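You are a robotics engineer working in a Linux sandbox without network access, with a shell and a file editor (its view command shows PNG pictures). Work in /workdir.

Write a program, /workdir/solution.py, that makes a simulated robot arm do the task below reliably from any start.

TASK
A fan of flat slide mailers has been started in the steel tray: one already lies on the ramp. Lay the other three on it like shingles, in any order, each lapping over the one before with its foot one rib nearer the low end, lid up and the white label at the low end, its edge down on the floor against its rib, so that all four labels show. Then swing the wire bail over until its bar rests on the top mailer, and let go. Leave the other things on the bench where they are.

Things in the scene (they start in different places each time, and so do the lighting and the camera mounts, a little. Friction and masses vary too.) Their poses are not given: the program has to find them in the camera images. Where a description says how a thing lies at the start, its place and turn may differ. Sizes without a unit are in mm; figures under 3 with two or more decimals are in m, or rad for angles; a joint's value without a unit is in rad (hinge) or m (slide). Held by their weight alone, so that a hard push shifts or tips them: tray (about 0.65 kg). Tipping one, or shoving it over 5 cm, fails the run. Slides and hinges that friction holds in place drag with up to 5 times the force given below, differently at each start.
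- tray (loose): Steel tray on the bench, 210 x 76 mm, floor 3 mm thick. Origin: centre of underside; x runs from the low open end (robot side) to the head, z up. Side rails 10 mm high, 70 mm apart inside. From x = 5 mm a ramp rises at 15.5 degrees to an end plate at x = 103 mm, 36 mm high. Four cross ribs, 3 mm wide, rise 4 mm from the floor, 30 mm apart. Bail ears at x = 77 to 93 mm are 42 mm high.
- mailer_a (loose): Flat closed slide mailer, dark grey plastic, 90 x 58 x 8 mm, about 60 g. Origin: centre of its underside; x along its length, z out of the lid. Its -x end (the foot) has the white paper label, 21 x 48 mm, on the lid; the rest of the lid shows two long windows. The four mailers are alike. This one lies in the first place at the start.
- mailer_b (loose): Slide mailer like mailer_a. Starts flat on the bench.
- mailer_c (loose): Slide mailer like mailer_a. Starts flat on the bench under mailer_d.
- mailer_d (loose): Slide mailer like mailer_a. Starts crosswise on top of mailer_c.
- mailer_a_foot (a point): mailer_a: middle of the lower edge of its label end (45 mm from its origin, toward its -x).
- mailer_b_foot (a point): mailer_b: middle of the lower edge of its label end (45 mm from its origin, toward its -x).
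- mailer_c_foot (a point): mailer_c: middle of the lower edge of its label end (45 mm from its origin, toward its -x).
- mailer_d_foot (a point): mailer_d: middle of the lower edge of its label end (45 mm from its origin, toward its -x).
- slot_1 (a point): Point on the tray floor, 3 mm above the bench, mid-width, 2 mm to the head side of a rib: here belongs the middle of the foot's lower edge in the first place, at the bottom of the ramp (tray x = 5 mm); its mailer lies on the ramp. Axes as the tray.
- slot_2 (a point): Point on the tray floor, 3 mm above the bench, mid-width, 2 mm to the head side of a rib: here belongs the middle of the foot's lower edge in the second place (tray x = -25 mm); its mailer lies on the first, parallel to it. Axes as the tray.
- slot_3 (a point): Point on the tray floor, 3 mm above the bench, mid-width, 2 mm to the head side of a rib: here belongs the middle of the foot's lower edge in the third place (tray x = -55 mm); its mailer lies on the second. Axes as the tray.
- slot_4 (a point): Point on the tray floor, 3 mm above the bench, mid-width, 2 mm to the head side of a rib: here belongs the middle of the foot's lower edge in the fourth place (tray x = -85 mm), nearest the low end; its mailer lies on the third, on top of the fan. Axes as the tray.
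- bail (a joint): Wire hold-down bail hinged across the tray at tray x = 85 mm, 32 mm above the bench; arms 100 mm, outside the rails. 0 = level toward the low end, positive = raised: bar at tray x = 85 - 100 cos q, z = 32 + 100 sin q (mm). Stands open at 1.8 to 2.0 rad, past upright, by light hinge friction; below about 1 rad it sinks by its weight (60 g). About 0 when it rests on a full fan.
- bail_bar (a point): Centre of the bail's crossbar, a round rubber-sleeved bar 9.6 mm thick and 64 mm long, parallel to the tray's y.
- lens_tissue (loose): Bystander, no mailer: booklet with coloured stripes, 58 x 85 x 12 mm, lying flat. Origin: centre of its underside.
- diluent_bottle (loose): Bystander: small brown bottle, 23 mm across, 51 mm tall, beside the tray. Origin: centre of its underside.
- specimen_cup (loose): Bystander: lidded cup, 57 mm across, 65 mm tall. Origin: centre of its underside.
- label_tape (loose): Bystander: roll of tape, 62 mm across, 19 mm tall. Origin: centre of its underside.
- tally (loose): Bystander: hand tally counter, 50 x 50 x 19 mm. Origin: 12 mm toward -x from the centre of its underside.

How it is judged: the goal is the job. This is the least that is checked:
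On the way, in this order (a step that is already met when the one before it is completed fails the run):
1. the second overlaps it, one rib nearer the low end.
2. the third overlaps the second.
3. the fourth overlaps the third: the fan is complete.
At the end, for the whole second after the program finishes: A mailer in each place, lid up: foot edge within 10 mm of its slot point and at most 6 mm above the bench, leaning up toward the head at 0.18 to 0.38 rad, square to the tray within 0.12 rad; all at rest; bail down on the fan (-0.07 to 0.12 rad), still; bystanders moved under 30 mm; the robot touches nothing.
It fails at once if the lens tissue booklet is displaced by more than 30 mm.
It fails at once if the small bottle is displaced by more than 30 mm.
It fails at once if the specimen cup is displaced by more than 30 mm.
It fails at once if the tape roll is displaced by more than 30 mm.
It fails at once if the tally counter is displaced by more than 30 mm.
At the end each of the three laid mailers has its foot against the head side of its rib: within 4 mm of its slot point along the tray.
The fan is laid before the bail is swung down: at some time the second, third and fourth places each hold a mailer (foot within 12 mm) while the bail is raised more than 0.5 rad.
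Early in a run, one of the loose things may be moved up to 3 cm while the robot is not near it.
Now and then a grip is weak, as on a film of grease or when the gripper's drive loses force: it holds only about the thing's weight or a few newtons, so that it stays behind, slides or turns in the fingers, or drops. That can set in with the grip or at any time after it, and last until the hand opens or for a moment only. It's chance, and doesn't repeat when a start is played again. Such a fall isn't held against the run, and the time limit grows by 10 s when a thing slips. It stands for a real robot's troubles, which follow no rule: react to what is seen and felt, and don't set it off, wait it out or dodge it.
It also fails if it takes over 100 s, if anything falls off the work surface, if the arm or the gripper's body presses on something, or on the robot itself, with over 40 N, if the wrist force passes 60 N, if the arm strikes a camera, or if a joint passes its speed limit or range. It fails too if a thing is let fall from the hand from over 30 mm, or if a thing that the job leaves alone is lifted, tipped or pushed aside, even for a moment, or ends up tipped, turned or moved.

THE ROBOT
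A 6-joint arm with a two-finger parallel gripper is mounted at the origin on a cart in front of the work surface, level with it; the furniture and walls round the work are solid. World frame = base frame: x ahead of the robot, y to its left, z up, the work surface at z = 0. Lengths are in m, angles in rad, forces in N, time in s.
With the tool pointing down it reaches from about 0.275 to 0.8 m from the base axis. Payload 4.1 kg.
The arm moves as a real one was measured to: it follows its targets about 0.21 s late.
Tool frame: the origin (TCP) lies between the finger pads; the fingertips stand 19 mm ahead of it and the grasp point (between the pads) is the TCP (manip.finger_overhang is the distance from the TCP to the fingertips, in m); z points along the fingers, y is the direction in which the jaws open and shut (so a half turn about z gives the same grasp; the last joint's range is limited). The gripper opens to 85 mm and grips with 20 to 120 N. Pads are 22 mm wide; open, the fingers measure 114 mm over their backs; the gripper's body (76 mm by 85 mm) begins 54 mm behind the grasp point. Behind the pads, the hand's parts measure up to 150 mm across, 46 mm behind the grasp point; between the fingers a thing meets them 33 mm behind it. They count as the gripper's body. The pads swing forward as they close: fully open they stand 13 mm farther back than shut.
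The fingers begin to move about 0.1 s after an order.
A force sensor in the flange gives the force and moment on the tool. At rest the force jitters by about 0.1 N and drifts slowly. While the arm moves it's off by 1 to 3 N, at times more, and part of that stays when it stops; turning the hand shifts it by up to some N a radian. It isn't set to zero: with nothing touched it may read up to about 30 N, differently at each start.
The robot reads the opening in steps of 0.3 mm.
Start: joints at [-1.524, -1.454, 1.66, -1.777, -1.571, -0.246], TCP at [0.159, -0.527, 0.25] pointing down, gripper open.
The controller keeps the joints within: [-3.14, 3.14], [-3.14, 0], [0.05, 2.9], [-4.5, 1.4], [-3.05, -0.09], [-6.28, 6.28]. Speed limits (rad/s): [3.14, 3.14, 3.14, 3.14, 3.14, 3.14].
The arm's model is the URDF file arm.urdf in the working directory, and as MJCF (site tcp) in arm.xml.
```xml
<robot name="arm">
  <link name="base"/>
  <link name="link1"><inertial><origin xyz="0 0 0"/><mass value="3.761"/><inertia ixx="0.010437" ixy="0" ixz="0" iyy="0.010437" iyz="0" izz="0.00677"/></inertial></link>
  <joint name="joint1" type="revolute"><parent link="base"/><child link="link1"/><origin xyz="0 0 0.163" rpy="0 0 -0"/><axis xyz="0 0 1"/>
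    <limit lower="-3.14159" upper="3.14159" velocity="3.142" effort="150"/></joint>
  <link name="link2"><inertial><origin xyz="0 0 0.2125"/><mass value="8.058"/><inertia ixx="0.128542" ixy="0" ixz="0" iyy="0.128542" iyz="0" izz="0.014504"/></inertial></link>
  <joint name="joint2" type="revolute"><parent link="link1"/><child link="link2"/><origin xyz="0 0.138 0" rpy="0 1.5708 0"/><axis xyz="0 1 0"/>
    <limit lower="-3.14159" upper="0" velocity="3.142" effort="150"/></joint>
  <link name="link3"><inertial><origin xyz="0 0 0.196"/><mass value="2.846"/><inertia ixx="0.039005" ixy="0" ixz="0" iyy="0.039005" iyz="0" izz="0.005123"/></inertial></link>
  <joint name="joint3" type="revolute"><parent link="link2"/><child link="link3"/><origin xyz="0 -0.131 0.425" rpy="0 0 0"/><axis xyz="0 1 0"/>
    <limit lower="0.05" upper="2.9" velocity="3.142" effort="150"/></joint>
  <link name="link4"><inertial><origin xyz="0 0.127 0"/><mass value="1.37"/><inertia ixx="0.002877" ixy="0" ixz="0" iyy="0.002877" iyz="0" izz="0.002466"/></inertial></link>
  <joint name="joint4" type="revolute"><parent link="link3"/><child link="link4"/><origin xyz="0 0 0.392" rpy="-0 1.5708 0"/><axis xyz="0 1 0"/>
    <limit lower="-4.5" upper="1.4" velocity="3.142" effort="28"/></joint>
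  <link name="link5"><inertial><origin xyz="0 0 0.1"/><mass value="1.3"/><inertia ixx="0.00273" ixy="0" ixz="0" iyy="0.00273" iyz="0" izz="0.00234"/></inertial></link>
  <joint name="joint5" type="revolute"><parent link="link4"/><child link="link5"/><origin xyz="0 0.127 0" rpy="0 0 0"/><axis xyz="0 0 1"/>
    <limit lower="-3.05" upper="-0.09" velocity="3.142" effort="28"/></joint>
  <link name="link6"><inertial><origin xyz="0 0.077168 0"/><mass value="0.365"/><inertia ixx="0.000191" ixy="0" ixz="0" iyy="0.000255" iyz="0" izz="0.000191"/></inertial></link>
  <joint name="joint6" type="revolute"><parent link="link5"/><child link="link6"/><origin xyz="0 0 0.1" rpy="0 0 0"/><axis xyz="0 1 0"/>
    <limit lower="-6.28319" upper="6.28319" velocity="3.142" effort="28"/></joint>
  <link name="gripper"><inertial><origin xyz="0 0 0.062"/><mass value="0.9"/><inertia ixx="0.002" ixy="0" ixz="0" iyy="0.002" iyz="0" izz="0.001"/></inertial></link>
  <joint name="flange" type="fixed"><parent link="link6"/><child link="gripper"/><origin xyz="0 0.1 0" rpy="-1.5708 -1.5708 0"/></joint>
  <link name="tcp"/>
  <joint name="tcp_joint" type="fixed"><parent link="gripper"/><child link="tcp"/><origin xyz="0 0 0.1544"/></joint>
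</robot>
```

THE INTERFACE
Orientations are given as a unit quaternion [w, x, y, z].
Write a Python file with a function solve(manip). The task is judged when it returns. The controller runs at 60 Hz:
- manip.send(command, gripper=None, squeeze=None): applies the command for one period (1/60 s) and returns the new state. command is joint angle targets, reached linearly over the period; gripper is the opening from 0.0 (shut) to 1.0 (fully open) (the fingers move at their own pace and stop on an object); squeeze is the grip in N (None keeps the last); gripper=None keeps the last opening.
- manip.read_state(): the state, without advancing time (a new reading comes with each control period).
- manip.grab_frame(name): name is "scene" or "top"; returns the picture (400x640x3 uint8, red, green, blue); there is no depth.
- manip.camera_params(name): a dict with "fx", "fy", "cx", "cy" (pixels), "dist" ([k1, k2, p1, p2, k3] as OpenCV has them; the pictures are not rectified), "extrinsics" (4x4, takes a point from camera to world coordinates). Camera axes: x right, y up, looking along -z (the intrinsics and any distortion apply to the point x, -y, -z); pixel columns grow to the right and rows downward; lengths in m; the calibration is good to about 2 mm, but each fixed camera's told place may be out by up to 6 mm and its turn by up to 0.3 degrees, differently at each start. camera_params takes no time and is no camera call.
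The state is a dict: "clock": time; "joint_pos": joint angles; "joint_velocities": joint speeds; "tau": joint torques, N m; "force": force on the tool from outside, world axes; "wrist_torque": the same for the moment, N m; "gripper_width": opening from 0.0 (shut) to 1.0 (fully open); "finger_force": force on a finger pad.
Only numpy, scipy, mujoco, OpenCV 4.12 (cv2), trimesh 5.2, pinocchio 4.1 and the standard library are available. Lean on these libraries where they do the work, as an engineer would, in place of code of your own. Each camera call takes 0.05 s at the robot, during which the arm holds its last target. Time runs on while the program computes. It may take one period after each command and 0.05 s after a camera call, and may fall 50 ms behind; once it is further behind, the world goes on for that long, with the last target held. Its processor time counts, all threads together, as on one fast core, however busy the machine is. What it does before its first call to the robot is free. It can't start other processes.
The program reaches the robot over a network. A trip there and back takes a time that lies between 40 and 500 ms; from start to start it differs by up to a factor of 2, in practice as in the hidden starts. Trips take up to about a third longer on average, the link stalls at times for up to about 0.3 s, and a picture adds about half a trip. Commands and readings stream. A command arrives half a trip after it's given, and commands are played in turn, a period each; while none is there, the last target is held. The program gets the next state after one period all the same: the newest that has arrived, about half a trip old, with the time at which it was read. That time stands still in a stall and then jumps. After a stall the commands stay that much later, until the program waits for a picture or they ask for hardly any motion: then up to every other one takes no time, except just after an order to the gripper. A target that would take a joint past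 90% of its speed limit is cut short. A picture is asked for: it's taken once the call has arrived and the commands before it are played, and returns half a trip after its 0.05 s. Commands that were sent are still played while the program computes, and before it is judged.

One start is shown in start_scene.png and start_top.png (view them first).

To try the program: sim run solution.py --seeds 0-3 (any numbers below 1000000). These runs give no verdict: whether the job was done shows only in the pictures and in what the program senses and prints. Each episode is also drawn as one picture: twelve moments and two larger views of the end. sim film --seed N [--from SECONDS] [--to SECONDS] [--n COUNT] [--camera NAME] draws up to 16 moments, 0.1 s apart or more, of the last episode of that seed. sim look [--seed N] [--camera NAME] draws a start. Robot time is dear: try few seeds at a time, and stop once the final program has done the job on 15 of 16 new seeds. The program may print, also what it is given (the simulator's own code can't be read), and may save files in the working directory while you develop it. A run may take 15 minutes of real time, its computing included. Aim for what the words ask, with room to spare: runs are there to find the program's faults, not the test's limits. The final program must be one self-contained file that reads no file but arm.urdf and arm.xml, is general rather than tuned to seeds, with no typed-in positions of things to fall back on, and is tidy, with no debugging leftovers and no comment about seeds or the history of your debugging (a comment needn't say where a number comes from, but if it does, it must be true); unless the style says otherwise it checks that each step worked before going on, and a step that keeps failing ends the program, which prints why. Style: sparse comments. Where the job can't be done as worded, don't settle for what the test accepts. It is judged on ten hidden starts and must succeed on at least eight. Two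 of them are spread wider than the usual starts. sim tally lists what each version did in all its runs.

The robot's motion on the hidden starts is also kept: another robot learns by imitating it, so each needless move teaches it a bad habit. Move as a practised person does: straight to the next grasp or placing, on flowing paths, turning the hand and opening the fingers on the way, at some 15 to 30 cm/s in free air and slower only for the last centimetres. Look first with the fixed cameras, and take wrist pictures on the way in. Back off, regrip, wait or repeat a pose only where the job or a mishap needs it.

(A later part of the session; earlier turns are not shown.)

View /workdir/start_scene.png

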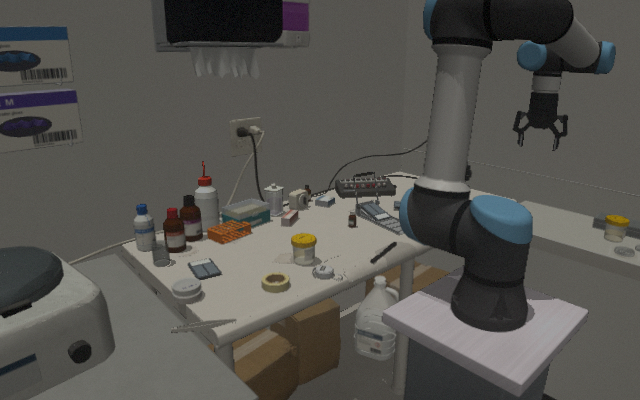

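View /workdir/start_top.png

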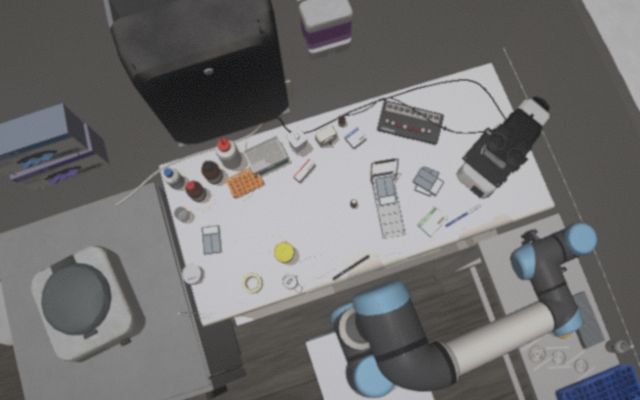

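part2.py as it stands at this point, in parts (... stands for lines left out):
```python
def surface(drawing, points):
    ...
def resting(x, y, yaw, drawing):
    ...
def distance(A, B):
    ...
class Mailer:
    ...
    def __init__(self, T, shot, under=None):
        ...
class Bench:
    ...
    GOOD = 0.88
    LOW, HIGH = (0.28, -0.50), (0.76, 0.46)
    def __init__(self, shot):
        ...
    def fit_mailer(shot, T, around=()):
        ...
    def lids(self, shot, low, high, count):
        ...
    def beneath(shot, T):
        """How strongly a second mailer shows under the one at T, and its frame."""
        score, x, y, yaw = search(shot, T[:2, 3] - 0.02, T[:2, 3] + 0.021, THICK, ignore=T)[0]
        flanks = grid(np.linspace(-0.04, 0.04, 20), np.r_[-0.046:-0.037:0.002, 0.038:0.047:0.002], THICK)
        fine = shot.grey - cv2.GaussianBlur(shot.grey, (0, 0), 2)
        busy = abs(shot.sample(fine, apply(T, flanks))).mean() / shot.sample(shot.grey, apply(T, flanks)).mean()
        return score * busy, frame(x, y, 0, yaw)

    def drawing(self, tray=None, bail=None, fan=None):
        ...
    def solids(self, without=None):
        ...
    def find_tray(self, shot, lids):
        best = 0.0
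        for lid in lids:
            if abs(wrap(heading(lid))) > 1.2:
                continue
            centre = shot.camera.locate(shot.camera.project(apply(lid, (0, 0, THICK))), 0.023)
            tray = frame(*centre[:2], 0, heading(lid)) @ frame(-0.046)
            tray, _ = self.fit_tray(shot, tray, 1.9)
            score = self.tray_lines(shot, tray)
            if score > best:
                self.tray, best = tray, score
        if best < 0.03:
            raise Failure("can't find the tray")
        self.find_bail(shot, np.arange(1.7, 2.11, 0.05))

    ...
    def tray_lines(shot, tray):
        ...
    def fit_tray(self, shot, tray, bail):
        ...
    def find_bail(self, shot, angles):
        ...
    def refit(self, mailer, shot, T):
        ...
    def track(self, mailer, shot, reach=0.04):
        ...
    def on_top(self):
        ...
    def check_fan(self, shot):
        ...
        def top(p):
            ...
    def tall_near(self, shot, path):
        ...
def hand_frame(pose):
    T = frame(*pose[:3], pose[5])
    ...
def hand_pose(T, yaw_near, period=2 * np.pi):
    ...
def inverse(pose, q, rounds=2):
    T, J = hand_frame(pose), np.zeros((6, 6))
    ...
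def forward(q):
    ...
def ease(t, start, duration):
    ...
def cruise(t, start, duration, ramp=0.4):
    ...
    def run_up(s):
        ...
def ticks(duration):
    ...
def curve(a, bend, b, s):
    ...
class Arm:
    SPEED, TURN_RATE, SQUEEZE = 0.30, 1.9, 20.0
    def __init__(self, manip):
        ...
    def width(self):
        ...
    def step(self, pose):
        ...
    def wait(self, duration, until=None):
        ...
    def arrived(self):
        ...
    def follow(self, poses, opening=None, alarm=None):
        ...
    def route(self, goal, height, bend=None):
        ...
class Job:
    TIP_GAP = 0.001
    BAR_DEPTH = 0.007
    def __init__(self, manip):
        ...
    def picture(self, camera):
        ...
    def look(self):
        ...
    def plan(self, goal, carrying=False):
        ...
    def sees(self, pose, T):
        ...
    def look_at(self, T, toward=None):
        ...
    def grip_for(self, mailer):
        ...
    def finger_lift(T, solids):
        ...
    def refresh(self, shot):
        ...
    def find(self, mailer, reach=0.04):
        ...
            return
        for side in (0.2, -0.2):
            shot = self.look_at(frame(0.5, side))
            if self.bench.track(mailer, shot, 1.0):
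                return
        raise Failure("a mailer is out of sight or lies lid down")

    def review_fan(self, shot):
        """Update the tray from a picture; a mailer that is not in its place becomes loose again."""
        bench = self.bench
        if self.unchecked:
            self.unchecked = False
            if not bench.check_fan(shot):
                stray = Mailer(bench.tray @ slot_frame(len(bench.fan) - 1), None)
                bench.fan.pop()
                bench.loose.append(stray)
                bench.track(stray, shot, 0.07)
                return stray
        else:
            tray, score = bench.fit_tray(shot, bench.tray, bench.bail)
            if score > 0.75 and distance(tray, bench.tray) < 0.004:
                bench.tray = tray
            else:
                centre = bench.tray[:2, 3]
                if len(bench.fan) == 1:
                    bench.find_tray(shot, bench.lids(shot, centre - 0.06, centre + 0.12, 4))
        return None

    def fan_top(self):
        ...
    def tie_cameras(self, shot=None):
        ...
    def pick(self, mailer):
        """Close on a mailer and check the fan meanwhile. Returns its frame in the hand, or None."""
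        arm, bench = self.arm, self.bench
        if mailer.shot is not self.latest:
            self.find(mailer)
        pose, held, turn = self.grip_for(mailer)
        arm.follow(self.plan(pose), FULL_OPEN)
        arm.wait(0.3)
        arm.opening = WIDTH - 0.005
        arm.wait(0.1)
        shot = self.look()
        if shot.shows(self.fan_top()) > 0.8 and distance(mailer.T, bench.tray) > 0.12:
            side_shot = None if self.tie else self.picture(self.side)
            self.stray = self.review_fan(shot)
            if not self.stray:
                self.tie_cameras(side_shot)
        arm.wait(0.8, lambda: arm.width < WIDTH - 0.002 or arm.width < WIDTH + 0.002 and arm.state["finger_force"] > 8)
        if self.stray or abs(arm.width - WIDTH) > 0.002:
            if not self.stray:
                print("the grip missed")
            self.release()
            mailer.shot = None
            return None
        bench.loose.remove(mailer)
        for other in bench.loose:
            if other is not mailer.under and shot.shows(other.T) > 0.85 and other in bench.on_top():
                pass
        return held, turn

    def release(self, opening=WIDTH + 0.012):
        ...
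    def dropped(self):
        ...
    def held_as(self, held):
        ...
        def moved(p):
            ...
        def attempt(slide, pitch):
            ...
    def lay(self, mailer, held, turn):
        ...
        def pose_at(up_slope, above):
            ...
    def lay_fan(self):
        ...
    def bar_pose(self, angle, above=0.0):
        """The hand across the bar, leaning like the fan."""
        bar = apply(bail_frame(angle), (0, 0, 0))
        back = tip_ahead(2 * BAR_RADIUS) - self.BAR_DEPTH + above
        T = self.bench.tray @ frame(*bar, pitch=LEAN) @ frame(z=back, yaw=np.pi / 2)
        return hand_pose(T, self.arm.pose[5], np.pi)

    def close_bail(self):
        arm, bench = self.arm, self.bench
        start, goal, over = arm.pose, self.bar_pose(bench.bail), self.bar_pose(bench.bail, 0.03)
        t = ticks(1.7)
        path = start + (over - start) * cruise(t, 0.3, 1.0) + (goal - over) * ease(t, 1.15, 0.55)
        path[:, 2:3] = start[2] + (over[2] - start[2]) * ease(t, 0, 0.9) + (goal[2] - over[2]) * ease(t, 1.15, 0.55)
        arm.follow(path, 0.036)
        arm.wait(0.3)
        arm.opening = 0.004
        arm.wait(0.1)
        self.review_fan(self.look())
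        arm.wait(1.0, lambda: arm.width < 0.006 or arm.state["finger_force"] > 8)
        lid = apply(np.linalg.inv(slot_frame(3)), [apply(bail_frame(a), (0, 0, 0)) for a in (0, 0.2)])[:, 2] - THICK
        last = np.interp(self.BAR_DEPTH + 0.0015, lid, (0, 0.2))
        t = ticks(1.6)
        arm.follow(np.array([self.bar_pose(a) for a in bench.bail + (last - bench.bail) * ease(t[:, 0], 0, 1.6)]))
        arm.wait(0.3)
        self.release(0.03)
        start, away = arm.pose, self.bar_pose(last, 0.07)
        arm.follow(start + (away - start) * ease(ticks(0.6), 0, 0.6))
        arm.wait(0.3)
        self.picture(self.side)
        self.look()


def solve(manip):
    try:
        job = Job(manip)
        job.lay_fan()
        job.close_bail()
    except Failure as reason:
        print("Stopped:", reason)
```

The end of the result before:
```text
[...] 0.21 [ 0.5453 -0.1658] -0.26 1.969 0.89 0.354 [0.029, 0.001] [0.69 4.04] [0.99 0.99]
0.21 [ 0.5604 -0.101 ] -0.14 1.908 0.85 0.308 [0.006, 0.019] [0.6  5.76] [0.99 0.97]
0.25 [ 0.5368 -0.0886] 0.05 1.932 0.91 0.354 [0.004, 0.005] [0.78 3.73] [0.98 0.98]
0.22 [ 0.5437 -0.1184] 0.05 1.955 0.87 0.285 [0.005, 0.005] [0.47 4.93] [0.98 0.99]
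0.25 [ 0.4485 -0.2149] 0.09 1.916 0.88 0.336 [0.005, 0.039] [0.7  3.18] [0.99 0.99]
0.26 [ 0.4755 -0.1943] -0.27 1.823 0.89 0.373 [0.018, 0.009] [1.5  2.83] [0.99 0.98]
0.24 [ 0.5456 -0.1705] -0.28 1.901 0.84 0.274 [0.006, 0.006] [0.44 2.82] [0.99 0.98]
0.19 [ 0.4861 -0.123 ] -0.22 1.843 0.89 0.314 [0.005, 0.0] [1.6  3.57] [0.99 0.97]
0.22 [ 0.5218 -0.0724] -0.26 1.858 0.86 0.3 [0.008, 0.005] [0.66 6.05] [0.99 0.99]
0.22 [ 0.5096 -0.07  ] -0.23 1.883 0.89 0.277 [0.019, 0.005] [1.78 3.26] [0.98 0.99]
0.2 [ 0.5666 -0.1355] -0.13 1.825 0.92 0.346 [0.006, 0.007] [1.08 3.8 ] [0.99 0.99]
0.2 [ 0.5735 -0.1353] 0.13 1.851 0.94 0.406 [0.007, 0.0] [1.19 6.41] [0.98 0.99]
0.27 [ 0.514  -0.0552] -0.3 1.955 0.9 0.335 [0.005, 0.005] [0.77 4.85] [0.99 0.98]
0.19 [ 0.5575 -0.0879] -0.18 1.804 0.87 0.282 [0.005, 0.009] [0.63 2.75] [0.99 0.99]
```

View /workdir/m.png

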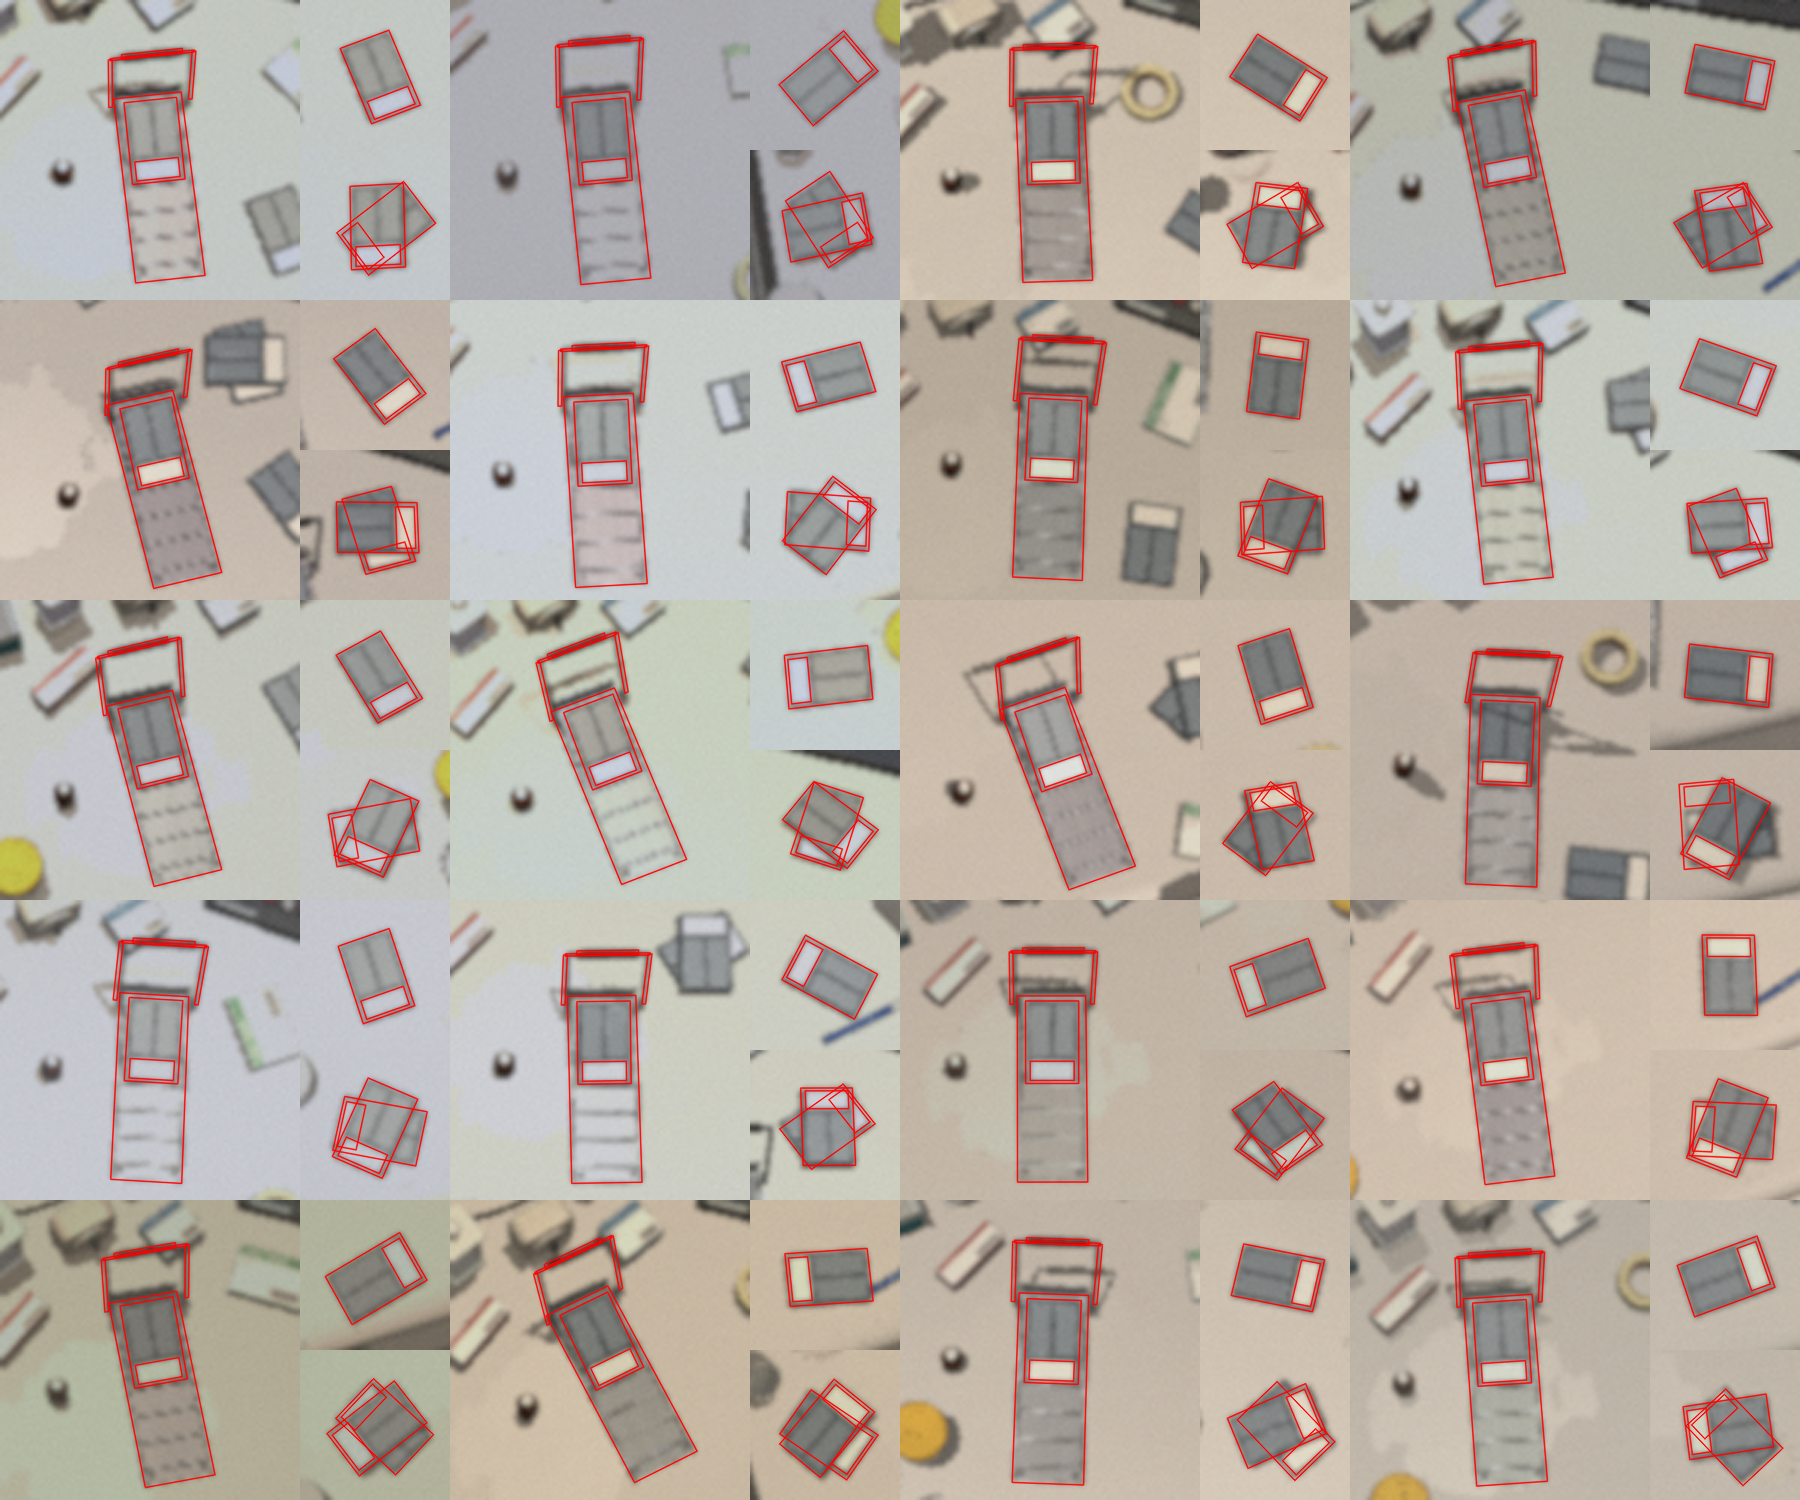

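```bash
cd /workdir; python3 - <<'E'
s=open('part2.py').read()
s=s.replace("if best < 0.03:","if best < 0.12:")
s=s.replace('''        busy = abs(shot.sample(fine, apply(T, flanks))).mean() / shot.sample(shot.grey, apply(T, flanks)).mean()
''','''        sides = abs(shot.sample(fine, apply(T, flanks))).reshape(2, -1).mean(1)
        busy = np.sqrt(sides.prod()) / shot.sample(shot.grey, apply(T, flanks)).mean()
''')
open('part2.py','w').write(s)
E
cat > wrap.py <<'E'

import pickle, traceback
_solve = solve
class _Log:
    def __init__(s, m): s.m=m; s.log=[]; s.pics=[]; s.ev=[]
    def send(s,q,g=None,f=None):
        r=s.m.send(q,g,f); s.log.append((np.array(q),g,r)); return r
    def read_state(s): return s.m.read_state()
    def camera_params(s,n): return s.m.camera_params(n)
    def grab_frame(s,n):
        r=s.m.grab_frame(n); s.pics.append((n,r,s.m.read_state(),len(s.log))); return r
def solve(manip):
    L=_Log(manip)
    import copy
    def hook(name):
        f=getattr(Job,name)
        def g(self,*a,**k):
            t=self.arm.state['clock'];i=len(L.log);r=f(self,*a,**k)
            L.ev.append(dict(name=name,i0=i,i1=len(L.log),npic=len(L.pics),tray=self.bench.tray.copy(),bail=self.bench.bail,fan=copy.deepcopy(self.bench.fan),loose=[m.T.copy() for m in self.bench.loose],r=r if name in('held_as',) else None))
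            if name in ('pick','lay','find','close_bail','swing','seat'): print('  [%s %.1f-%.1f]'%(name,t,self.arm.state['clock']))
            return r
        setattr(Job,name,g)
    for n in ('pick','lay','find','close_bail','held_as','review_fan','swing','seat'):
        if hasattr(Job,n):hook(n)
    try: _solve(L)
    except Exception: traceback.print_exc(); print(traceback.format_exc()[-900:])
    finally:
        d={n:manip.camera_params(n) for n in('top','scene')};d.update(log=L.log,pics=L.pics,ev=L.ev)
        k=int(abs(d["top"]["extrinsics"][0][3])*1e6);print('log',k);pickle.dump(d,open('data/r_%d.pkl'%k,'wb'))
E
OMP_NUM_THREADS=1 python3 t4.py | cut -c60-; cat part1.py part2.py wrap.py > dev.py; sim run dev.py --seeds 0
```

```text
 [0.66 2.37] [0.98 0.98]
] [0.42 2.89] [0.98 0.98]
0.94 4.54] [0.99 0.98]
.17 4.2 ] [0.99 0.98]
0.84 6.29] [0.99 0.98]
0.7  3.25] [0.99 0.99]
] [0.68 3.97] [0.99 0.99]
] [0.59 5.31] [0.99 0.97]
 [0.74 3.66] [0.98 0.98]
 [0.47 4.8 ] [0.98 0.99]
 [0.69 3.05] [0.99 0.99]
] [1.35 2.81] [0.99 0.98]
] [0.44 2.77] [0.99 0.98]
[1.41 3.56] [0.99 0.97]
[0.64 5.89] [0.99 0.99]
] [1.75 3.24] [0.98 0.99]
 [0.98 3.7 ] [0.99 0.99]
.14 6.09] [0.98 0.99]
[0.75 4.69] [0.99 0.98]
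 [0.61 2.68] [0.99 0.99]
seed 0: ran (32.91 s, 0.56 s of it while the program computed)
  peaks (forces smoothed over 0.04 s; joint_speed as a share of its limit): {'wrist_N': 47.18, 'joint_speed': 0.81}
  printed:
      [find 0.2-4.0]
    tie [ 0.00710019 -0.00286481] 0.8561865519092725
      [pick 0.2-6.0]
    held [ 0.0005 -0.0012  0.0233] 0.75 0.65
      [lay 6.0-10.4]
    place 2: foot +1.5 mm along, +1.8 mm across, turned -0.000 rad, match 0.98
      [pick 10.4-13.4]
    held [-0.0002 -0.0023 -0.0077] 0.77 0.61
      [lay 13.4-18.0]
    place 3: foot +1.8 mm along, +1.7 mm across, turned +0.004 rad, match 0.98
      [pick 18.0-20.9]
    held [ 0.0034 -0.0002  0.0095] 0.76 0.61
      [lay 20.9-25.6]
    place 4: foot -0.5 mm along, +2.5 mm across, turned +0.034 rad, match 0.95
      [close_bail 25.6-31.6]
    log 140435
seed 0 drawn, picture: /workdir/pics/film_22_0.png
1 run
```

View /workdir/pics/film_22_0.png

```bash
cd /workdir; cat > an.py <<'E'
exec(open('part1.py').read()+open('part2.py').read())
import pickle,sys
np.set_printoptions(precision=1,suppress=True,linewidth=200)
d=pickle.load(open('data/r_%s.pkl'%sys.argv[1],'rb'));L=d['log']
for e in d['ev']:
    if e['name'] in sys.argv[2:]:
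        print(e['name'],round(e['bail'],3));Ti=np.linalg.inv(e['tray']);n={'lay':110,'pick':50,'close_bail':260}.get(e['name'],400)
        i0=max(e['i0'],e['i1']-n);f0=L[i0][2]['force']
        for i in range(i0,min(len(L),e['i1']+(20 if e['name']!='close_bail' else 0)),4):
            q,g,s=L[i];print(i,'%.2f'%s['clock'],(Ti@forward(q))[:3,3]*1000,(Ti@forward(s['joint_pos']))[:3,3]*1000,'F',Ti[:3,:3]@(s['force']-f0),'%.0f %.1f %.1f'%(g*85,s['gripper_width']*85,s['finger_force']))
E
python3 an.py 140435 lay close_bail;python3 an.py 140435 pick | head -20
```

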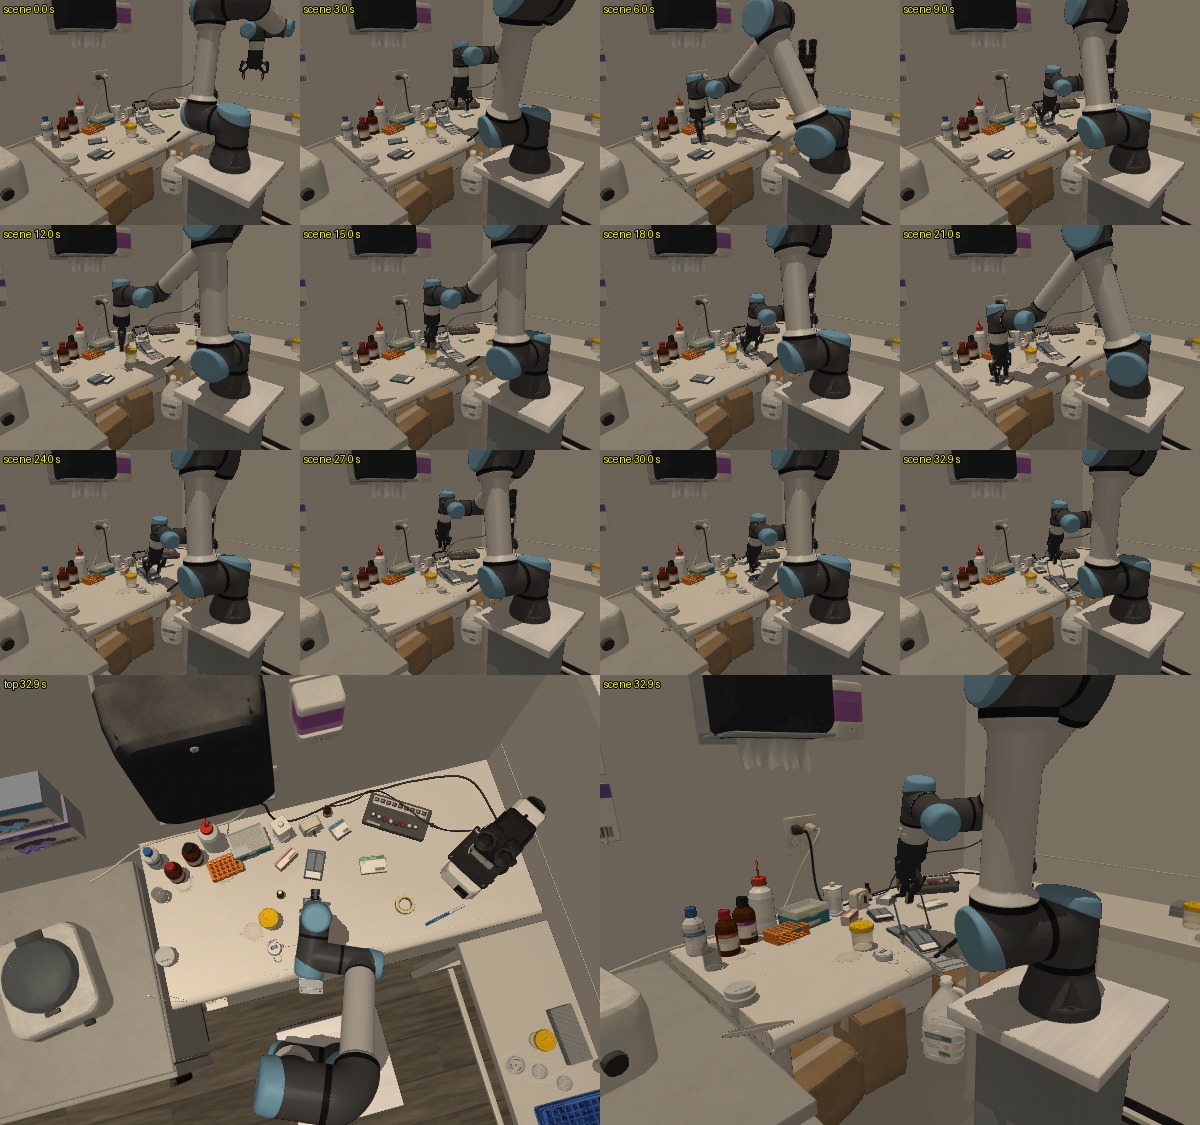

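```text
lay 1.957
406 8.13 [22.   0.  46.7] [22.   3.7 74.3] F [0. 0. 0.] 53 57.3 10.6
410 8.19 [22.  -0.  46.7] [22.1  2.1 65.3] F [-0.   1.   0.1] 53 57.3 10.6
414 8.28 [22.  -0.  46.7] [22.   0.9 56. ] F [ 0.3  0.8 -0.3] 53 57.3 10.6
418 8.33 [22.  -0.  46.7] [21.9  0.5 52.2] F [ 0.5 -0.3  0.4] 53 57.3 10.6
422 8.39 [22.  -0.  46.7] [22.   0.3 49.9] F [-0.2  0.4  0.4] 53 57.3 10.6
426 8.96 [22.  -0.  46.4] [22.   0.  46.7] F [0.3 0.8 0.6] 53 57.3 10.6
430 9.03 [22.  -0.  44.5] [22.   0.  46.7] F [0.2 0.7 0.5] 53 57.3 10.6
434 9.10 [21.9 -0.  41.2] [22.   0.  46.7] F [-0.   0.9  0.5] 53 57.3 10.6
438 9.17 [21.8 -0.  37.4] [22.   0.  46.6] F [0.1 0.7 0.6] 53 57.3 10.6
442 9.22 [21.8 -0.  34.3] [22.   0.  46.1] F [-0.1  0.4  0.7] 53 57.3 10.6
446 9.30 [21.4 -0.  32.8] [22.   0.  44.5] F [0.2 0.5 0.8] 53 57.3 10.6
450 9.36 [20.5  0.  32.4] [22.   0.  42.5] F [0.3 1.3 0.5] 53 57.3 10.6
454 9.42 [19.  0. 32.] [21.9 -0.  40.1] F [0.1 0.4 0.5] 53 57.3 10.6
458 9.45 [17.2  0.  31.5] [21.8 -0.  38.7] F [0.  0.6 0.5] 53 57.3 10.6
462 9.56 [15.4  0.  31.1] [21.4 -0.  35.1] F [0.4 0.7 0.2] 53 57.3 10.6
466 9.62 [13.9  0.  30.8] [20.8 -0.  33.9] F [0.5 0.5 0.5] 53 57.3 10.6
470 9.70 [12.9  0.  30.6] [19.9 -0.  32.9] F [0.5 0.2 0.4] 53 57.3 10.6
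474 9.77 [12.4  0.  30.6] [18.8  0.  32.2] F [0.1 0.4 0.6] 53 57.3 10.6
478 9.82 [12.1  0.  30.6] [17.7 -0.  31.8] F [0.9 0.5 0.4] 53 57.3 10.6
482 9.88 [12.  -0.  30.6] [16.5 -0.  31.5] F [1.3 0.2 0.6] 53 57.3 10.5
486 9.96 [12.  -0.  30.6] [15.  -0.  31.1] F [1.1 0.1 0.7] 53 57.3 10.0
490 10.03 [12.  -0.  30.6] [14. -0. 31.] F [0.9 0.6 0.1] 53 57.3 9.8
494 10.08 [12.  -0.  30.6] [13.3 -0.  30.8] F [1.2 1.  0.6] 53 57.3 9.7
498 10.14 [12.   0.  30.6] [12.8 -0.  30.8] F [1.2 1.  0.7] 53 57.3 9.6
502 10.22 [12.  -0.  30.6] [12.5 -0.  30.7] F [1.2 0.8 0.8] 53 57.3 9.5
506 10.29 [12.  -0.  30.6] [12.3 -0.  30.7] F [1.6 0.4 0.7] 70 57.3 10.5
510 10.34 [12.  -0.  30.6] [12.2 -0.  30.7] F [1.6 0.6 0.8] 70 57.3 10.7
514 10.43 [12.  -0.  30.6] [12.2 -0.  30.7] F [1.8 0.6 0.8] 70 57.3 10.7
518 10.49 [12.  -0.  31.1] [12.1 -0.  30.7] F [0.5 0.5 0.8] 70 59.9 0.0
522 10.55 [12.  -0.  35.4] [12.1  0.  30.6] F [0.6 0.8 0.8] 70 67.8 0.0
526 10.63 [12.  -0.  45.6] [12.  -0.  30.6] F [0.6 0.6 1. ] 70 70.1 0.0
530 10.69 [12.  -0.  60.4] [12.   0.  30.7] F [0.6 0.8 0.9] 70 70.1 0.0
534 10.77 [12.   0.1 76.8] [12.  -0.  31.7] F [0.  0.5 0.4] 85 70.1 0.0
lay 1.957
817 15.70 [-8.  -0.  46.7] [-9.2  3.5 74.6] F [0. 0. 0.] 53 57.0 21.6
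821 15.78 [-8.  -0.  46.7] [-8.5  1.7 63.4] F [-0.1  0.4 -1.4] 53 57.0 21.6
825 15.85 [-8.  -0.  46.7] [-8.3  0.8 55.5] F [-0.4  0.1 -0.9] 53 57.0 21.6
829 15.90 [-8.  -0.  46.7] [-8.3  0.5 52.3] F [-0.1  0.3 -1. ] 53 57.0 21.6
833 15.97 [-8.  -0.  46.7] [-8.1  0.2 49.5] F [-0.4  0.6 -0.7] 53 57.0 21.6
837 16.51 [-8.  -0.  46.4] [-8.   0.  46.7] F [-0.5  0.1 -0.2] 53 57.0 21.6
841 16.58 [-8.  -0.  44.5] [-8.   0.  46.7] F [-0.4  0.1  0. ] 53 57.0 21.6
845 16.66 [-8.1 -0.  41.2] [-8.   0.  46.7] F [-0.3  0.1 -0. ] 53 57.0 21.6
849 16.71 [-8.2 -0.  37.4] [-8.   0.  46.6] F [-0.3  0.3  0.1] 53 57.0 21.6
853 16.77 [-8.2 -0.  34.3] [-8.   0.  46.3] F [-0.4  0.1  0. ] 53 57.0 21.6
857 16.85 [-8.6 -0.  32.8] [-8.   0.  45.1] F [-0.2  0.2  0.4] 53 57.0 21.6
861 16.92 [-9.5  0.  32.4] [-8.   0.  43.1] F [ 0.1 -0.2 -0.1] 53 57.0 21.6
865 16.97 [-11.   0.  32.] [-8.1 -0.  41.1] F [-0.4 -0.6 -0.2] 53 57.0 21.6
869 17.05 [-12.8   0.   31.5] [-8.2  0.  37.7] F [ 0.2 -0.   0.1] 53 57.0 21.6
873 17.11 [-14.6   0.   31.1] [-8.5 -0.  35.8] F [-0.1  0.2  0.5] 53 57.0 21.6
877 17.17 [-16.1   0.   30.8] [-9.  -0.  34.4] F [-0.1 -0.  -0.2] 53 57.0 21.6
881 17.25 [-17.1   0.   30.6] [-10.2  -0.   33. ] F [-0.3 -0.2 -0.4] 53 57.0 21.6
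885 17.31 [-17.6   0.   30.6] [-11.3   0.   32.4] F [-0.3 -0.3 -0.6] 53 57.0 21.6
889 17.39 [-17.9   0.   30.6] [-12.9  -0.   31.8] F [ 2.  -0.4  0.2] 53 57.0 21.6
893 17.46 [-18.    0.   30.6] [-14.4  -0.   31.3] F [ 1.3 -0.4 -0.2] 53 57.0 21.6
897 17.52 [-18.    0.   30.6] [-15.6  -0.   31.1] F [ 1.2 -0.2 -0.5] 53 57.0 21.6
901 17.58 [-18.   -0.   30.6] [-16.3  -0.   31. ] F [ 1.3 -0.3 -0.4] 53 57.0 21.6
905 17.65 [-18.    0.   30.6] [-17.   -0.   30.8] F [ 1.3 -0.4 -0.8] 53 57.0 21.6
909 17.72 [-18.   -0.   30.6] [-17.4  -0.   30.8] F [ 0.8  0.2 -0.4] 53 57.0 21.6
913 17.78 [-18.    0.   30.6] [-17.6  -0.   30.7] F [ 1.2 -0.1 -0.2] 53 57.0 21.6
917 17.85 [-18.   -0.   30.6] [-17.7  -0.   30.7] F [ 1.1  0.2 -0.6] 70 57.0 21.6
921 17.92 [-18.   -0.   30.6] [-17.8  -0.   30.7] F [ 1.2  0.1 -0.1] 70 57.0 21.6
925 17.98 [-18.    0.   30.6] [-17.8  -0.   30.7] F [ 1.2  0.1 -0.3] 70 57.0 21.6
929 18.04 [-18.   -0.   31.1] [-17.8  -0.   30.7] F [-0.2  0.1  0.1] 70 59.6 0.0
933 18.12 [-18.   -0.   35.4] [-17.9  -0.   30.6] F [-0.1  0.2  0.2] 70 69.4 0.0
937 18.18 [-18.   -0.   45.6] [-18.    0.   30.6] F [ 0.2  0.3 -0.1] 70 70.1 0.0
941 18.25 [-18.   -0.   60.4] [-18.    0.   30.7] F [-0.2 -0.2 -0.2] 70 70.1 0.0
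945 18.32 [-18.    0.1  76.8] [-18.1  -0.   31.9] F [ 0.3 -0.3 -0.6] 85 70.1 0.0
lay 1.957
1229 23.32 [-38.   -0.   46.7] [-38.3   2.2  66.3] F [0. 0. 0.] 53 57.0 21.5
1233 23.81 [-38.   -0.   46.7] [-38.    0.   46.9] F [-0.1 -0.3  0.9] 53 57.0 21.5
1237 23.90 [-38.   -0.   46.1] [-38.    0.   46.8] F [-0.  -0.2  0.8] 53 57.0 21.5
1241 23.98 [-38.   -0.   43.8] [-38.    0.   46.7] F [-0.1 -0.4  0.7] 53 57.0 21.5
1245 24.05 [-38.1  -0.   40.2] [-38.    0.   46.7] F [ 0.  -0.2  0.5] 53 57.0 21.5
1249 24.06 [-38.2  -0.   36.5] [-38.    0.   46.7] F [-0.  -0.4  0.6] 53 57.0 21.5
1253 24.06 [-38.3  -0.   33.8] [-38.    0.   46.7] F [-0.  -0.4  0.6] 53 57.0 21.5
1257 24.06 [-38.8  -0.   32.7] [-38.    0.   46.7] F [-0.  -0.4  0.6] 53 57.0 21.5
1261 24.31 [-39.9   0.   32.3] [-38.1  -0.   43.4] F [ 0.2 -0.5  0.7] 53 57.0 21.5
1265 24.38 [-41.5   0.   31.9] [-38.1   0.   42.8] F [ 0.2 -0.2  0.9] 53 57.0 21.5
1269 24.44 [-43.2   0.   31.4] [-38.1   0.   42.4] F [-0.  -0.5  1.5] 53 57.0 21.5
1273 24.51 [-45.   0.  31.] [-38.1   0.   41.2] F [-0.2 -0.4  1.4] 53 57.0 21.5
1277 24.57 [-46.4   0.   30.7] [-38.1  -0.   39.2] F [0.3 0.3 1.1] 53 57.0 21.5
1281 24.63 [-47.3   0.   30.6] [-38.2   0.   37.2] F [-0.2  0.2  0.6] 53 57.0 21.5
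1285 24.72 [-47.7   0.   30.6] [-38.6  -0.   34.9] F [-0.6 -0.4  0.6] 53 57.0 21.5
1289 24.77 [-47.9   0.   30.6] [-39.3  -0.   33.8] F [-0.4  0.   0.8] 53 57.0 21.5
1293 24.84 [-48.   -0.   30.6] [-40.3  -0.   32.9] F [0.7 0.2 0.8] 53 57.0 21.5
1297 24.92 [-48.    0.   30.6] [-41.8  -0.   32.1] F [ 0.2 -0.1  0.6] 53 57.0 21.5
1301 24.97 [-48.   -0.   30.6] [-42.9   0.   31.7] F [0.1 0.  0.7] 53 57.0 21.5
1305 25.02 [-48.    0.   30.6] [-44.2  -0.   31.3] F [ 3.5 -0.3  0.9] 53 57.0 21.5
1309 25.10 [-48.   -0.   30.6] [-45.4  -0.   31.1] F [ 1.7 -0.3  1. ] 53 57.0 21.5
1313 25.18 [-48.    0.   30.6] [-46.4  -0.   31. ] F [ 1.8 -0.3  1.1] 53 57.0 21.5
1317 25.25 [-48.   -0.   30.6] [-47.1  -0.   30.8] F [ 2.1 -0.5  1. ] 53 57.0 21.5
1321 25.31 [-48.    0.   30.6] [-47.4  -0.   30.8] F [ 1.9 -0.1  1.4] 53 57.0 21.5
1325 25.38 [-48.    0.   30.6] [-47.6  -0.   30.8] F [ 1.9 -0.   0.9] 53 57.0 21.5
1329 25.44 [-48.    0.   30.6] [-47.7  -0.   30.8] F [1.9 0.  1.1] 70 57.0 21.5
1333 25.51 [-48.    0.   30.6] [-47.7  -0.   30.8] F [ 2.1 -0.2  1.4] 70 57.0 21.6
1337 25.57 [-48.   -0.   30.6] [-47.8  -0.   30.8] F [ 1.9 -0.   1.4] 70 57.0 21.6
1341 25.64 [-48.   -0.   30.8] [-47.8  -0.   30.7] F [0.  0.1 1. ] 70 59.6 0.0
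1345 25.71 [-48.  -0.  33.] [-47.9  -0.   30.6] F [ 0.1 -0.2  1.3] 70 68.5 0.0
1349 25.77 [-48.   -0.   38.8] [-48.   -0.   30.6] F [ 0.5 -0.1  1.3] 70 70.1 0.0
1353 25.84 [-48.   -0.   48.8] [-48.    0.   30.6] F [ 0.3 -0.1  1.3] 70 70.1 0.0
1357 25.91 [-48.   -0.   62.8] [-48.   0.  31.] F [ 0.3 -0.   1. ] 36 70.1 0.0
close_bail 1.957
1391 26.48 [ 55.4   3.4 165.7] [-22.8   2.2 121.3] F [0. 0. 0.] 36 36.0 0.0
1395 26.54 [ 72.9   3.6 165.7] [-10.    2.3 135.5] F [ 0.1  0.4 -0.6] 36 36.0 0.0
1399 26.60 [ 88.5   3.8 165.7] [  2.8   2.5 145.6] F [-1.8 -0.5  1.2] 36 36.0 0.0
1403 26.68 [100.6   4.  165.7] [ 20.6   2.7 155.1] F [-2.7 -0.4 -0. ] 36 36.0 0.0
1407 26.73 [108.3   4.1 165.7] [ 35.1   2.9 159.7] F [-2.8 -3.  -0.8] 36 36.0 0.0
1411 26.81 [112.1   4.2 165.3] [ 54.    3.2 163.1] F [-4.8 -3.  -2. ] 36 36.0 0.0
1415 26.88 [113.6   4.2 162.9] [ 69.8   3.4 164.7] F [-5.5 -2.4 -1.7] 36 36.0 0.0
1419 26.92 [114.9   4.2 158.3] [ 78.8   3.5 165.2] F [-5.2 -1.6 -2.5] 36 36.0 0.0
1423 26.92 [116.6   4.2 152.1] [ 78.8   3.5 165.2] F [-5.2 -1.6 -2.5] 36 36.0 0.0
1427 26.92 [118.4   4.2 145.7] [ 78.8   3.5 165.2] F [-5.2 -1.6 -2.5] 36 36.0 0.0
1431 27.13 [119.8   4.3 140.5] [106.8   4.  164.5] F [-6.8 -1.7 -2.3] 36 36.0 0.0
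1435 27.22 [120.6   4.3 137.6] [110.4   4.1 163.7] F [-7.7 -1.4 -2.7] 36 36.0 0.0
1439 27.27 [120.9   4.3 136.8] [111.8   4.1 163.3] F [-7.3 -1.4 -2.6] 36 36.0 0.0
1443 27.34 [120.9   4.3 136.8] [113.1   4.2 161.9] F [-7.9 -1.  -2. ] 36 36.0 0.0
1447 27.40 [120.9   4.3 136.8] [114.2   4.2 159.3] F [-7.6 -1.3 -1.6] 36 36.0 0.0
1451 27.47 [120.9   4.3 136.8] [115.7   4.2 155.1] F [-8.2 -1.2 -1.5] 36 36.0 0.0
1455 27.55 [120.9   4.3 136.8] [117.5   4.2 148.9] F [-7.7 -1.  -2.8] 36 36.0 0.0
1459 27.62 [120.9   4.3 136.8] [118.7   4.2 144.4] F [-7.8 -1.1 -2.4] 4 36.0 0.0
1463 27.66 [120.9   4.3 136.8] [119.3   4.2 142.2] F [-7.7 -1.1 -2.5] 4 36.0 0.0
1467 28.00 [120.9   4.3 136.8] [120.8   4.3 137. ] F [-8.  -1.5 -2.1] 4 14.0 0.0
1471 28.07 [119.3  -0.  136.8] [121.    4.3 137.2] F [-6.8 -1.5 -0.2] 4 8.3 23.2
1475 28.13 [119.    0.  136.9] [121.1   4.3 137.2] F [-7.2 -1.3  0.2] 4 8.3 23.2
1479 28.19 [118.   -0.  137.3] [121.1   4.3 137.1] F [-7.2 -1.5  0.3] 4 8.3 23.2
1483 28.26 [115.8  -0.  138.1] [121.    3.9 137.2] F [-6.8 -0.  -0.3] 4 8.3 23.2
1487 28.33 [111.9  -0.  139.5] [120.4   2.6 137.2] F [-6.1 -0.  -0. ] 4 8.3 23.2
1491 28.40 [106.2   0.  141.1] [119.8   1.6 137.2] F [-6.  -0.1 -0.2] 4 8.3 23.2
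1495 28.42 [ 98.6   0.  142.7] [119.5   1.4 137.3] F [-6.4 -0.1 -0.2] 4 8.3 23.2
1499 28.42 [ 89.1   0.  143.9] [119.5   1.4 137.3] F [-6.4 -0.1 -0.2] 4 8.3 23.2
1503 28.42 [ 77.8   0.  144.1] [119.5   1.4 137.3] F [-6.4 -0.1 -0.2] 4 8.3 23.2
1507 28.42 [ 65.3   0.  142.8] [119.5   1.4 137.3] F [-6.4 -0.1 -0.2] 4 8.3 23.2
1511 28.73 [ 52.1   0.  139.7] [110.8   0.1 139.4] F [-6.9 -0.8 -7.5] 4 8.3 22.6
1515 28.81 [ 38.7  -0.  134.5] [109.8   0.  139.6] F [-6.3 -0.9 -7.6] 4 8.3 22.6
1519 28.87 [ 26.   -0.  127.2] [108.2   0.  139.9] F [-6.3 -1.2 -6.9] 4 8.3 22.7
1523 28.93 [ 14.5  -0.  118.3] [105.1  -0.  140.6] F [-5.  -1.3 -6.7] 4 8.3 22.5
1527 29.00 [  4.8  -0.  108.2] [ 98.6  -0.1 141.9] F [-4.6 -1.4 -6.2] 4 8.3 22.5
1531 29.07 [-2.9 -0.  97.5] [ 90.5  -0.1 142.8] F [-4.6 -1.6 -5. ] 4 8.3 22.5
1535 29.14 [-8.7 -0.  87.1] [ 79.6  -0.1 143.2] F [-3.2 -1.7 -0.3] 4 8.3 22.9
1539 29.21 [-12.7  -0.   77.4] [ 68.8  -0.1 142.7] F [-2.6 -2.5 11.5] 4 8.3 23.9
1543 29.27 [-15.2  -0.   69.1] [ 57.9  -0.2 141.6] F [ 0.6 -1.3 32. ] 4 8.3 25.8
1547 29.34 [-16.7  -0.   62.4] [ 47.3  -0.3 139.2] F [ 5.9 -0.7 45.5] 4 8.3 26.9
1551 29.39 [-17.5  -0.   57.5] [ 38.   -0.4 134.2] F [-0.4 -1.5 18.2] 4 8.3 24.5
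1555 29.45 [-17.8  -0.   54.3] [ 27.   -0.3 126. ] F [-0.2 -1.8 45.2] 4 8.3 28.0
1559 29.53 [-18.   -0.   52.6] [ 16.   -0.4 116.4] F [-0.5  0.1 26.7] 4 8.3 26.3
1563 29.59 [-18.1  -0.   52. ] [  6.2  -0.2 105. ] F [-9.5 -1.2  4.8] 4 8.3 25.0
1567 29.66 [-18.1   0.   51.9] [-1.3 -0.1 94.1] F [-4.5 -1.4  7.7] 4 8.3 25.4
1571 29.73 [-18.1   0.   51.9] [-6.4 -0.1 84.7] F [-6.9 -1.1  6.7] 4 8.3 25.6
1575 29.79 [-18.1   0.   51.9] [-10.4  -0.1  76.1] F [-6.6 -0.4  4.9] 4 8.3 25.6
1579 29.86 [-18.1   0.   51.9] [-13.1  -0.1  68.8] F [-6.5 -1.1  4.6] 4 8.3 25.7
1583 29.93 [-18.1   0.   51.9] [-15.1  -0.1  62.4] F [-6.1 -1.   3.1] 4 8.3 25.7
1587 29.99 [-18.1   0.   51.9] [-16.2  -0.1  58.8] F [-6.  -0.5  2.1] 30 8.3 25.7
1591 30.06 [-18.1   0.   51.9] [-16.9  -0.1  56. ] F [-5.7 -1.6  2.3] 30 8.3 25.7
1595 30.13 [-18.1   0.   51.9] [-17.1  -0.1  54.3] F [-6.2 -1.3  2.3] 30 8.3 25.8
1599 30.15 [-18.2  -0.   52.3] [-17.2  -0.1  54. ] F [-5.7 -1.6  2.6] 30 8.3 25.8
1603 30.15 [-19.1  -0.   55.6] [-17.2  -0.1  54. ] F [-5.7 -1.6  2.6] 30 8.3 25.8
1607 30.33 [-21.3  -0.   63.4] [-18.   -0.   52.3] F [-7.5 -1.4 -2.1] 30 19.1 0.0
1611 30.40 [-24.5  -0.   75.3] [-18.   -0.   52.1] F [-7.2 -1.2 -2.2] 30 28.7 0.0
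1615 30.48 [-28.4  -0.   89.2] [-18.    0.   52.2] F [-6.4 -0.9 11.7] 30 29.9 0.0
1619 30.53 [-32.   -0.  102.3] [-17.5  -0.   52.6] F [-6.9 -1.2  5.3] 30 29.9 0.0
1623 30.60 [-34.8  -0.  112.4] [-17.7  -0.   52.8] F [-7.7 -1.2  3.2] 30 29.9 0.0
1627 30.68 [-36.4  -0.  117.9] [-18.6  -0.   54.4] F [-9.4 -1.5 -0.2] 30 29.9 0.0
1631 30.73 [-36.8  -0.  119.4] [-19.9  -0.   58. ] F [-10.5  -1.2  -1.6] 30 29.9 0.0
1635 30.80 [-36.8  -0.  119.4] [-21.8  -0.   65.1] F [-9.8 -1.3 -1.4] 30 29.9 0.0
1639 30.88 [-36.8  -0.  119.4] [-24.6  -0.1  76.4] F [-8.1 -1.6 -3.4] 30 29.9 0.0
1643 30.93 [-36.8   0.  119.4] [-27.1  -0.1  86.3] F [-7.8 -1.5 -2.7] 30 29.9 0.0
1647 31.00 [-36.8  -0.  119.4] [-29.9  -0.1  97.1] F [-7.7 -1.3 -2.1] 30 29.9 0.0
pick 1.957
237 4.76 [-34.  286.3  86.2] [-52.7 216.4 111.2] F [0. 0. 0.] 85 85.0 0.0
241 4.83 [-33.2 289.3  69.6] [-47.8 233.3 109.8] F [ 0.4  1.1 -0.5] 85 85.0 0.0
245 4.89 [-33.1 289.7  51.4] [-43.2 249.4 107.2] F [0.6 1.4 1. ] 85 85.0 0.0
249 4.97 [-33.1 289.7  35. ] [-39.  264.7 101.2] F [0.8 1.6 1.7] 85 85.0 0.0
253 5.03 [-33.1 289.7  23. ] [-36.3 274.7  91.8] F [1.3 1.7 1.1] 85 85.0 0.0
257 5.08 [-33.1 289.7  16.9] [-35.  280.   82.4] F [0.6 1.8 0.2] 85 85.0 0.0
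261 5.16 [-33.1 289.7  15.6] [-33.8 284.9  65.9] F [-0.5  0.4 -0.9] 85 85.0 0.0
265 5.23 [-33.1 289.7  15.6] [-33.2 287.4  49.2] F [ 1.2  0.8 -0.4] 85 85.0 0.0
269 5.29 [-33.1 289.7  15.6] [-33.1 288.4  37.9] F [ 1.1  1.  -0.9] 85 85.0 0.0
273 5.34 [-33.1 289.7  15.6] [-33.1 288.9  30.5] F [ 0.4  1.2 -0.4] 85 85.0 0.0
277 5.42 [-33.1 289.7  15.6] [-33.1 289.3  22.7] F [ 0.4  0.8 -0.5] 85 85.0 0.0
281 5.49 [-33.1 289.7  15.6] [-33.1 289.5  19.4] F [0.7 0.8 0.2] 53 85.0 0.0
285 5.57 [-33.1 289.7  15.6] [-33.1 289.6  17.4] F [0.4 0.7 0.2] 53 85.0 0.0
289 6.19 [-33.1 289.7  16. ] [-32.9 289.8  15.8] F [ 0.9  0.9 -0.2] 53 57.0 19.5
293 6.24 [-33.1 289.7  20.1] [-33.  289.7  15.7] F [0.6 1.1 1. ] 53 57.3 12.1
297 6.32 [-33.1 289.7  30.1] [-33.  289.7  15.7] F [1.  0.8 0.8] 53 57.3 10.8
301 6.38 [-33.1 289.7  45.2] [-33.1 289.7  15.7] F [ 0.8  0.8 -0.8] 53 57.3 10.6
305 6.46 [-33.1 289.7  63.1] [-33.2 289.6  16.8] F [ 0.6  0.8 -1.6] 53 57.3 10.6
pick 1.957
```

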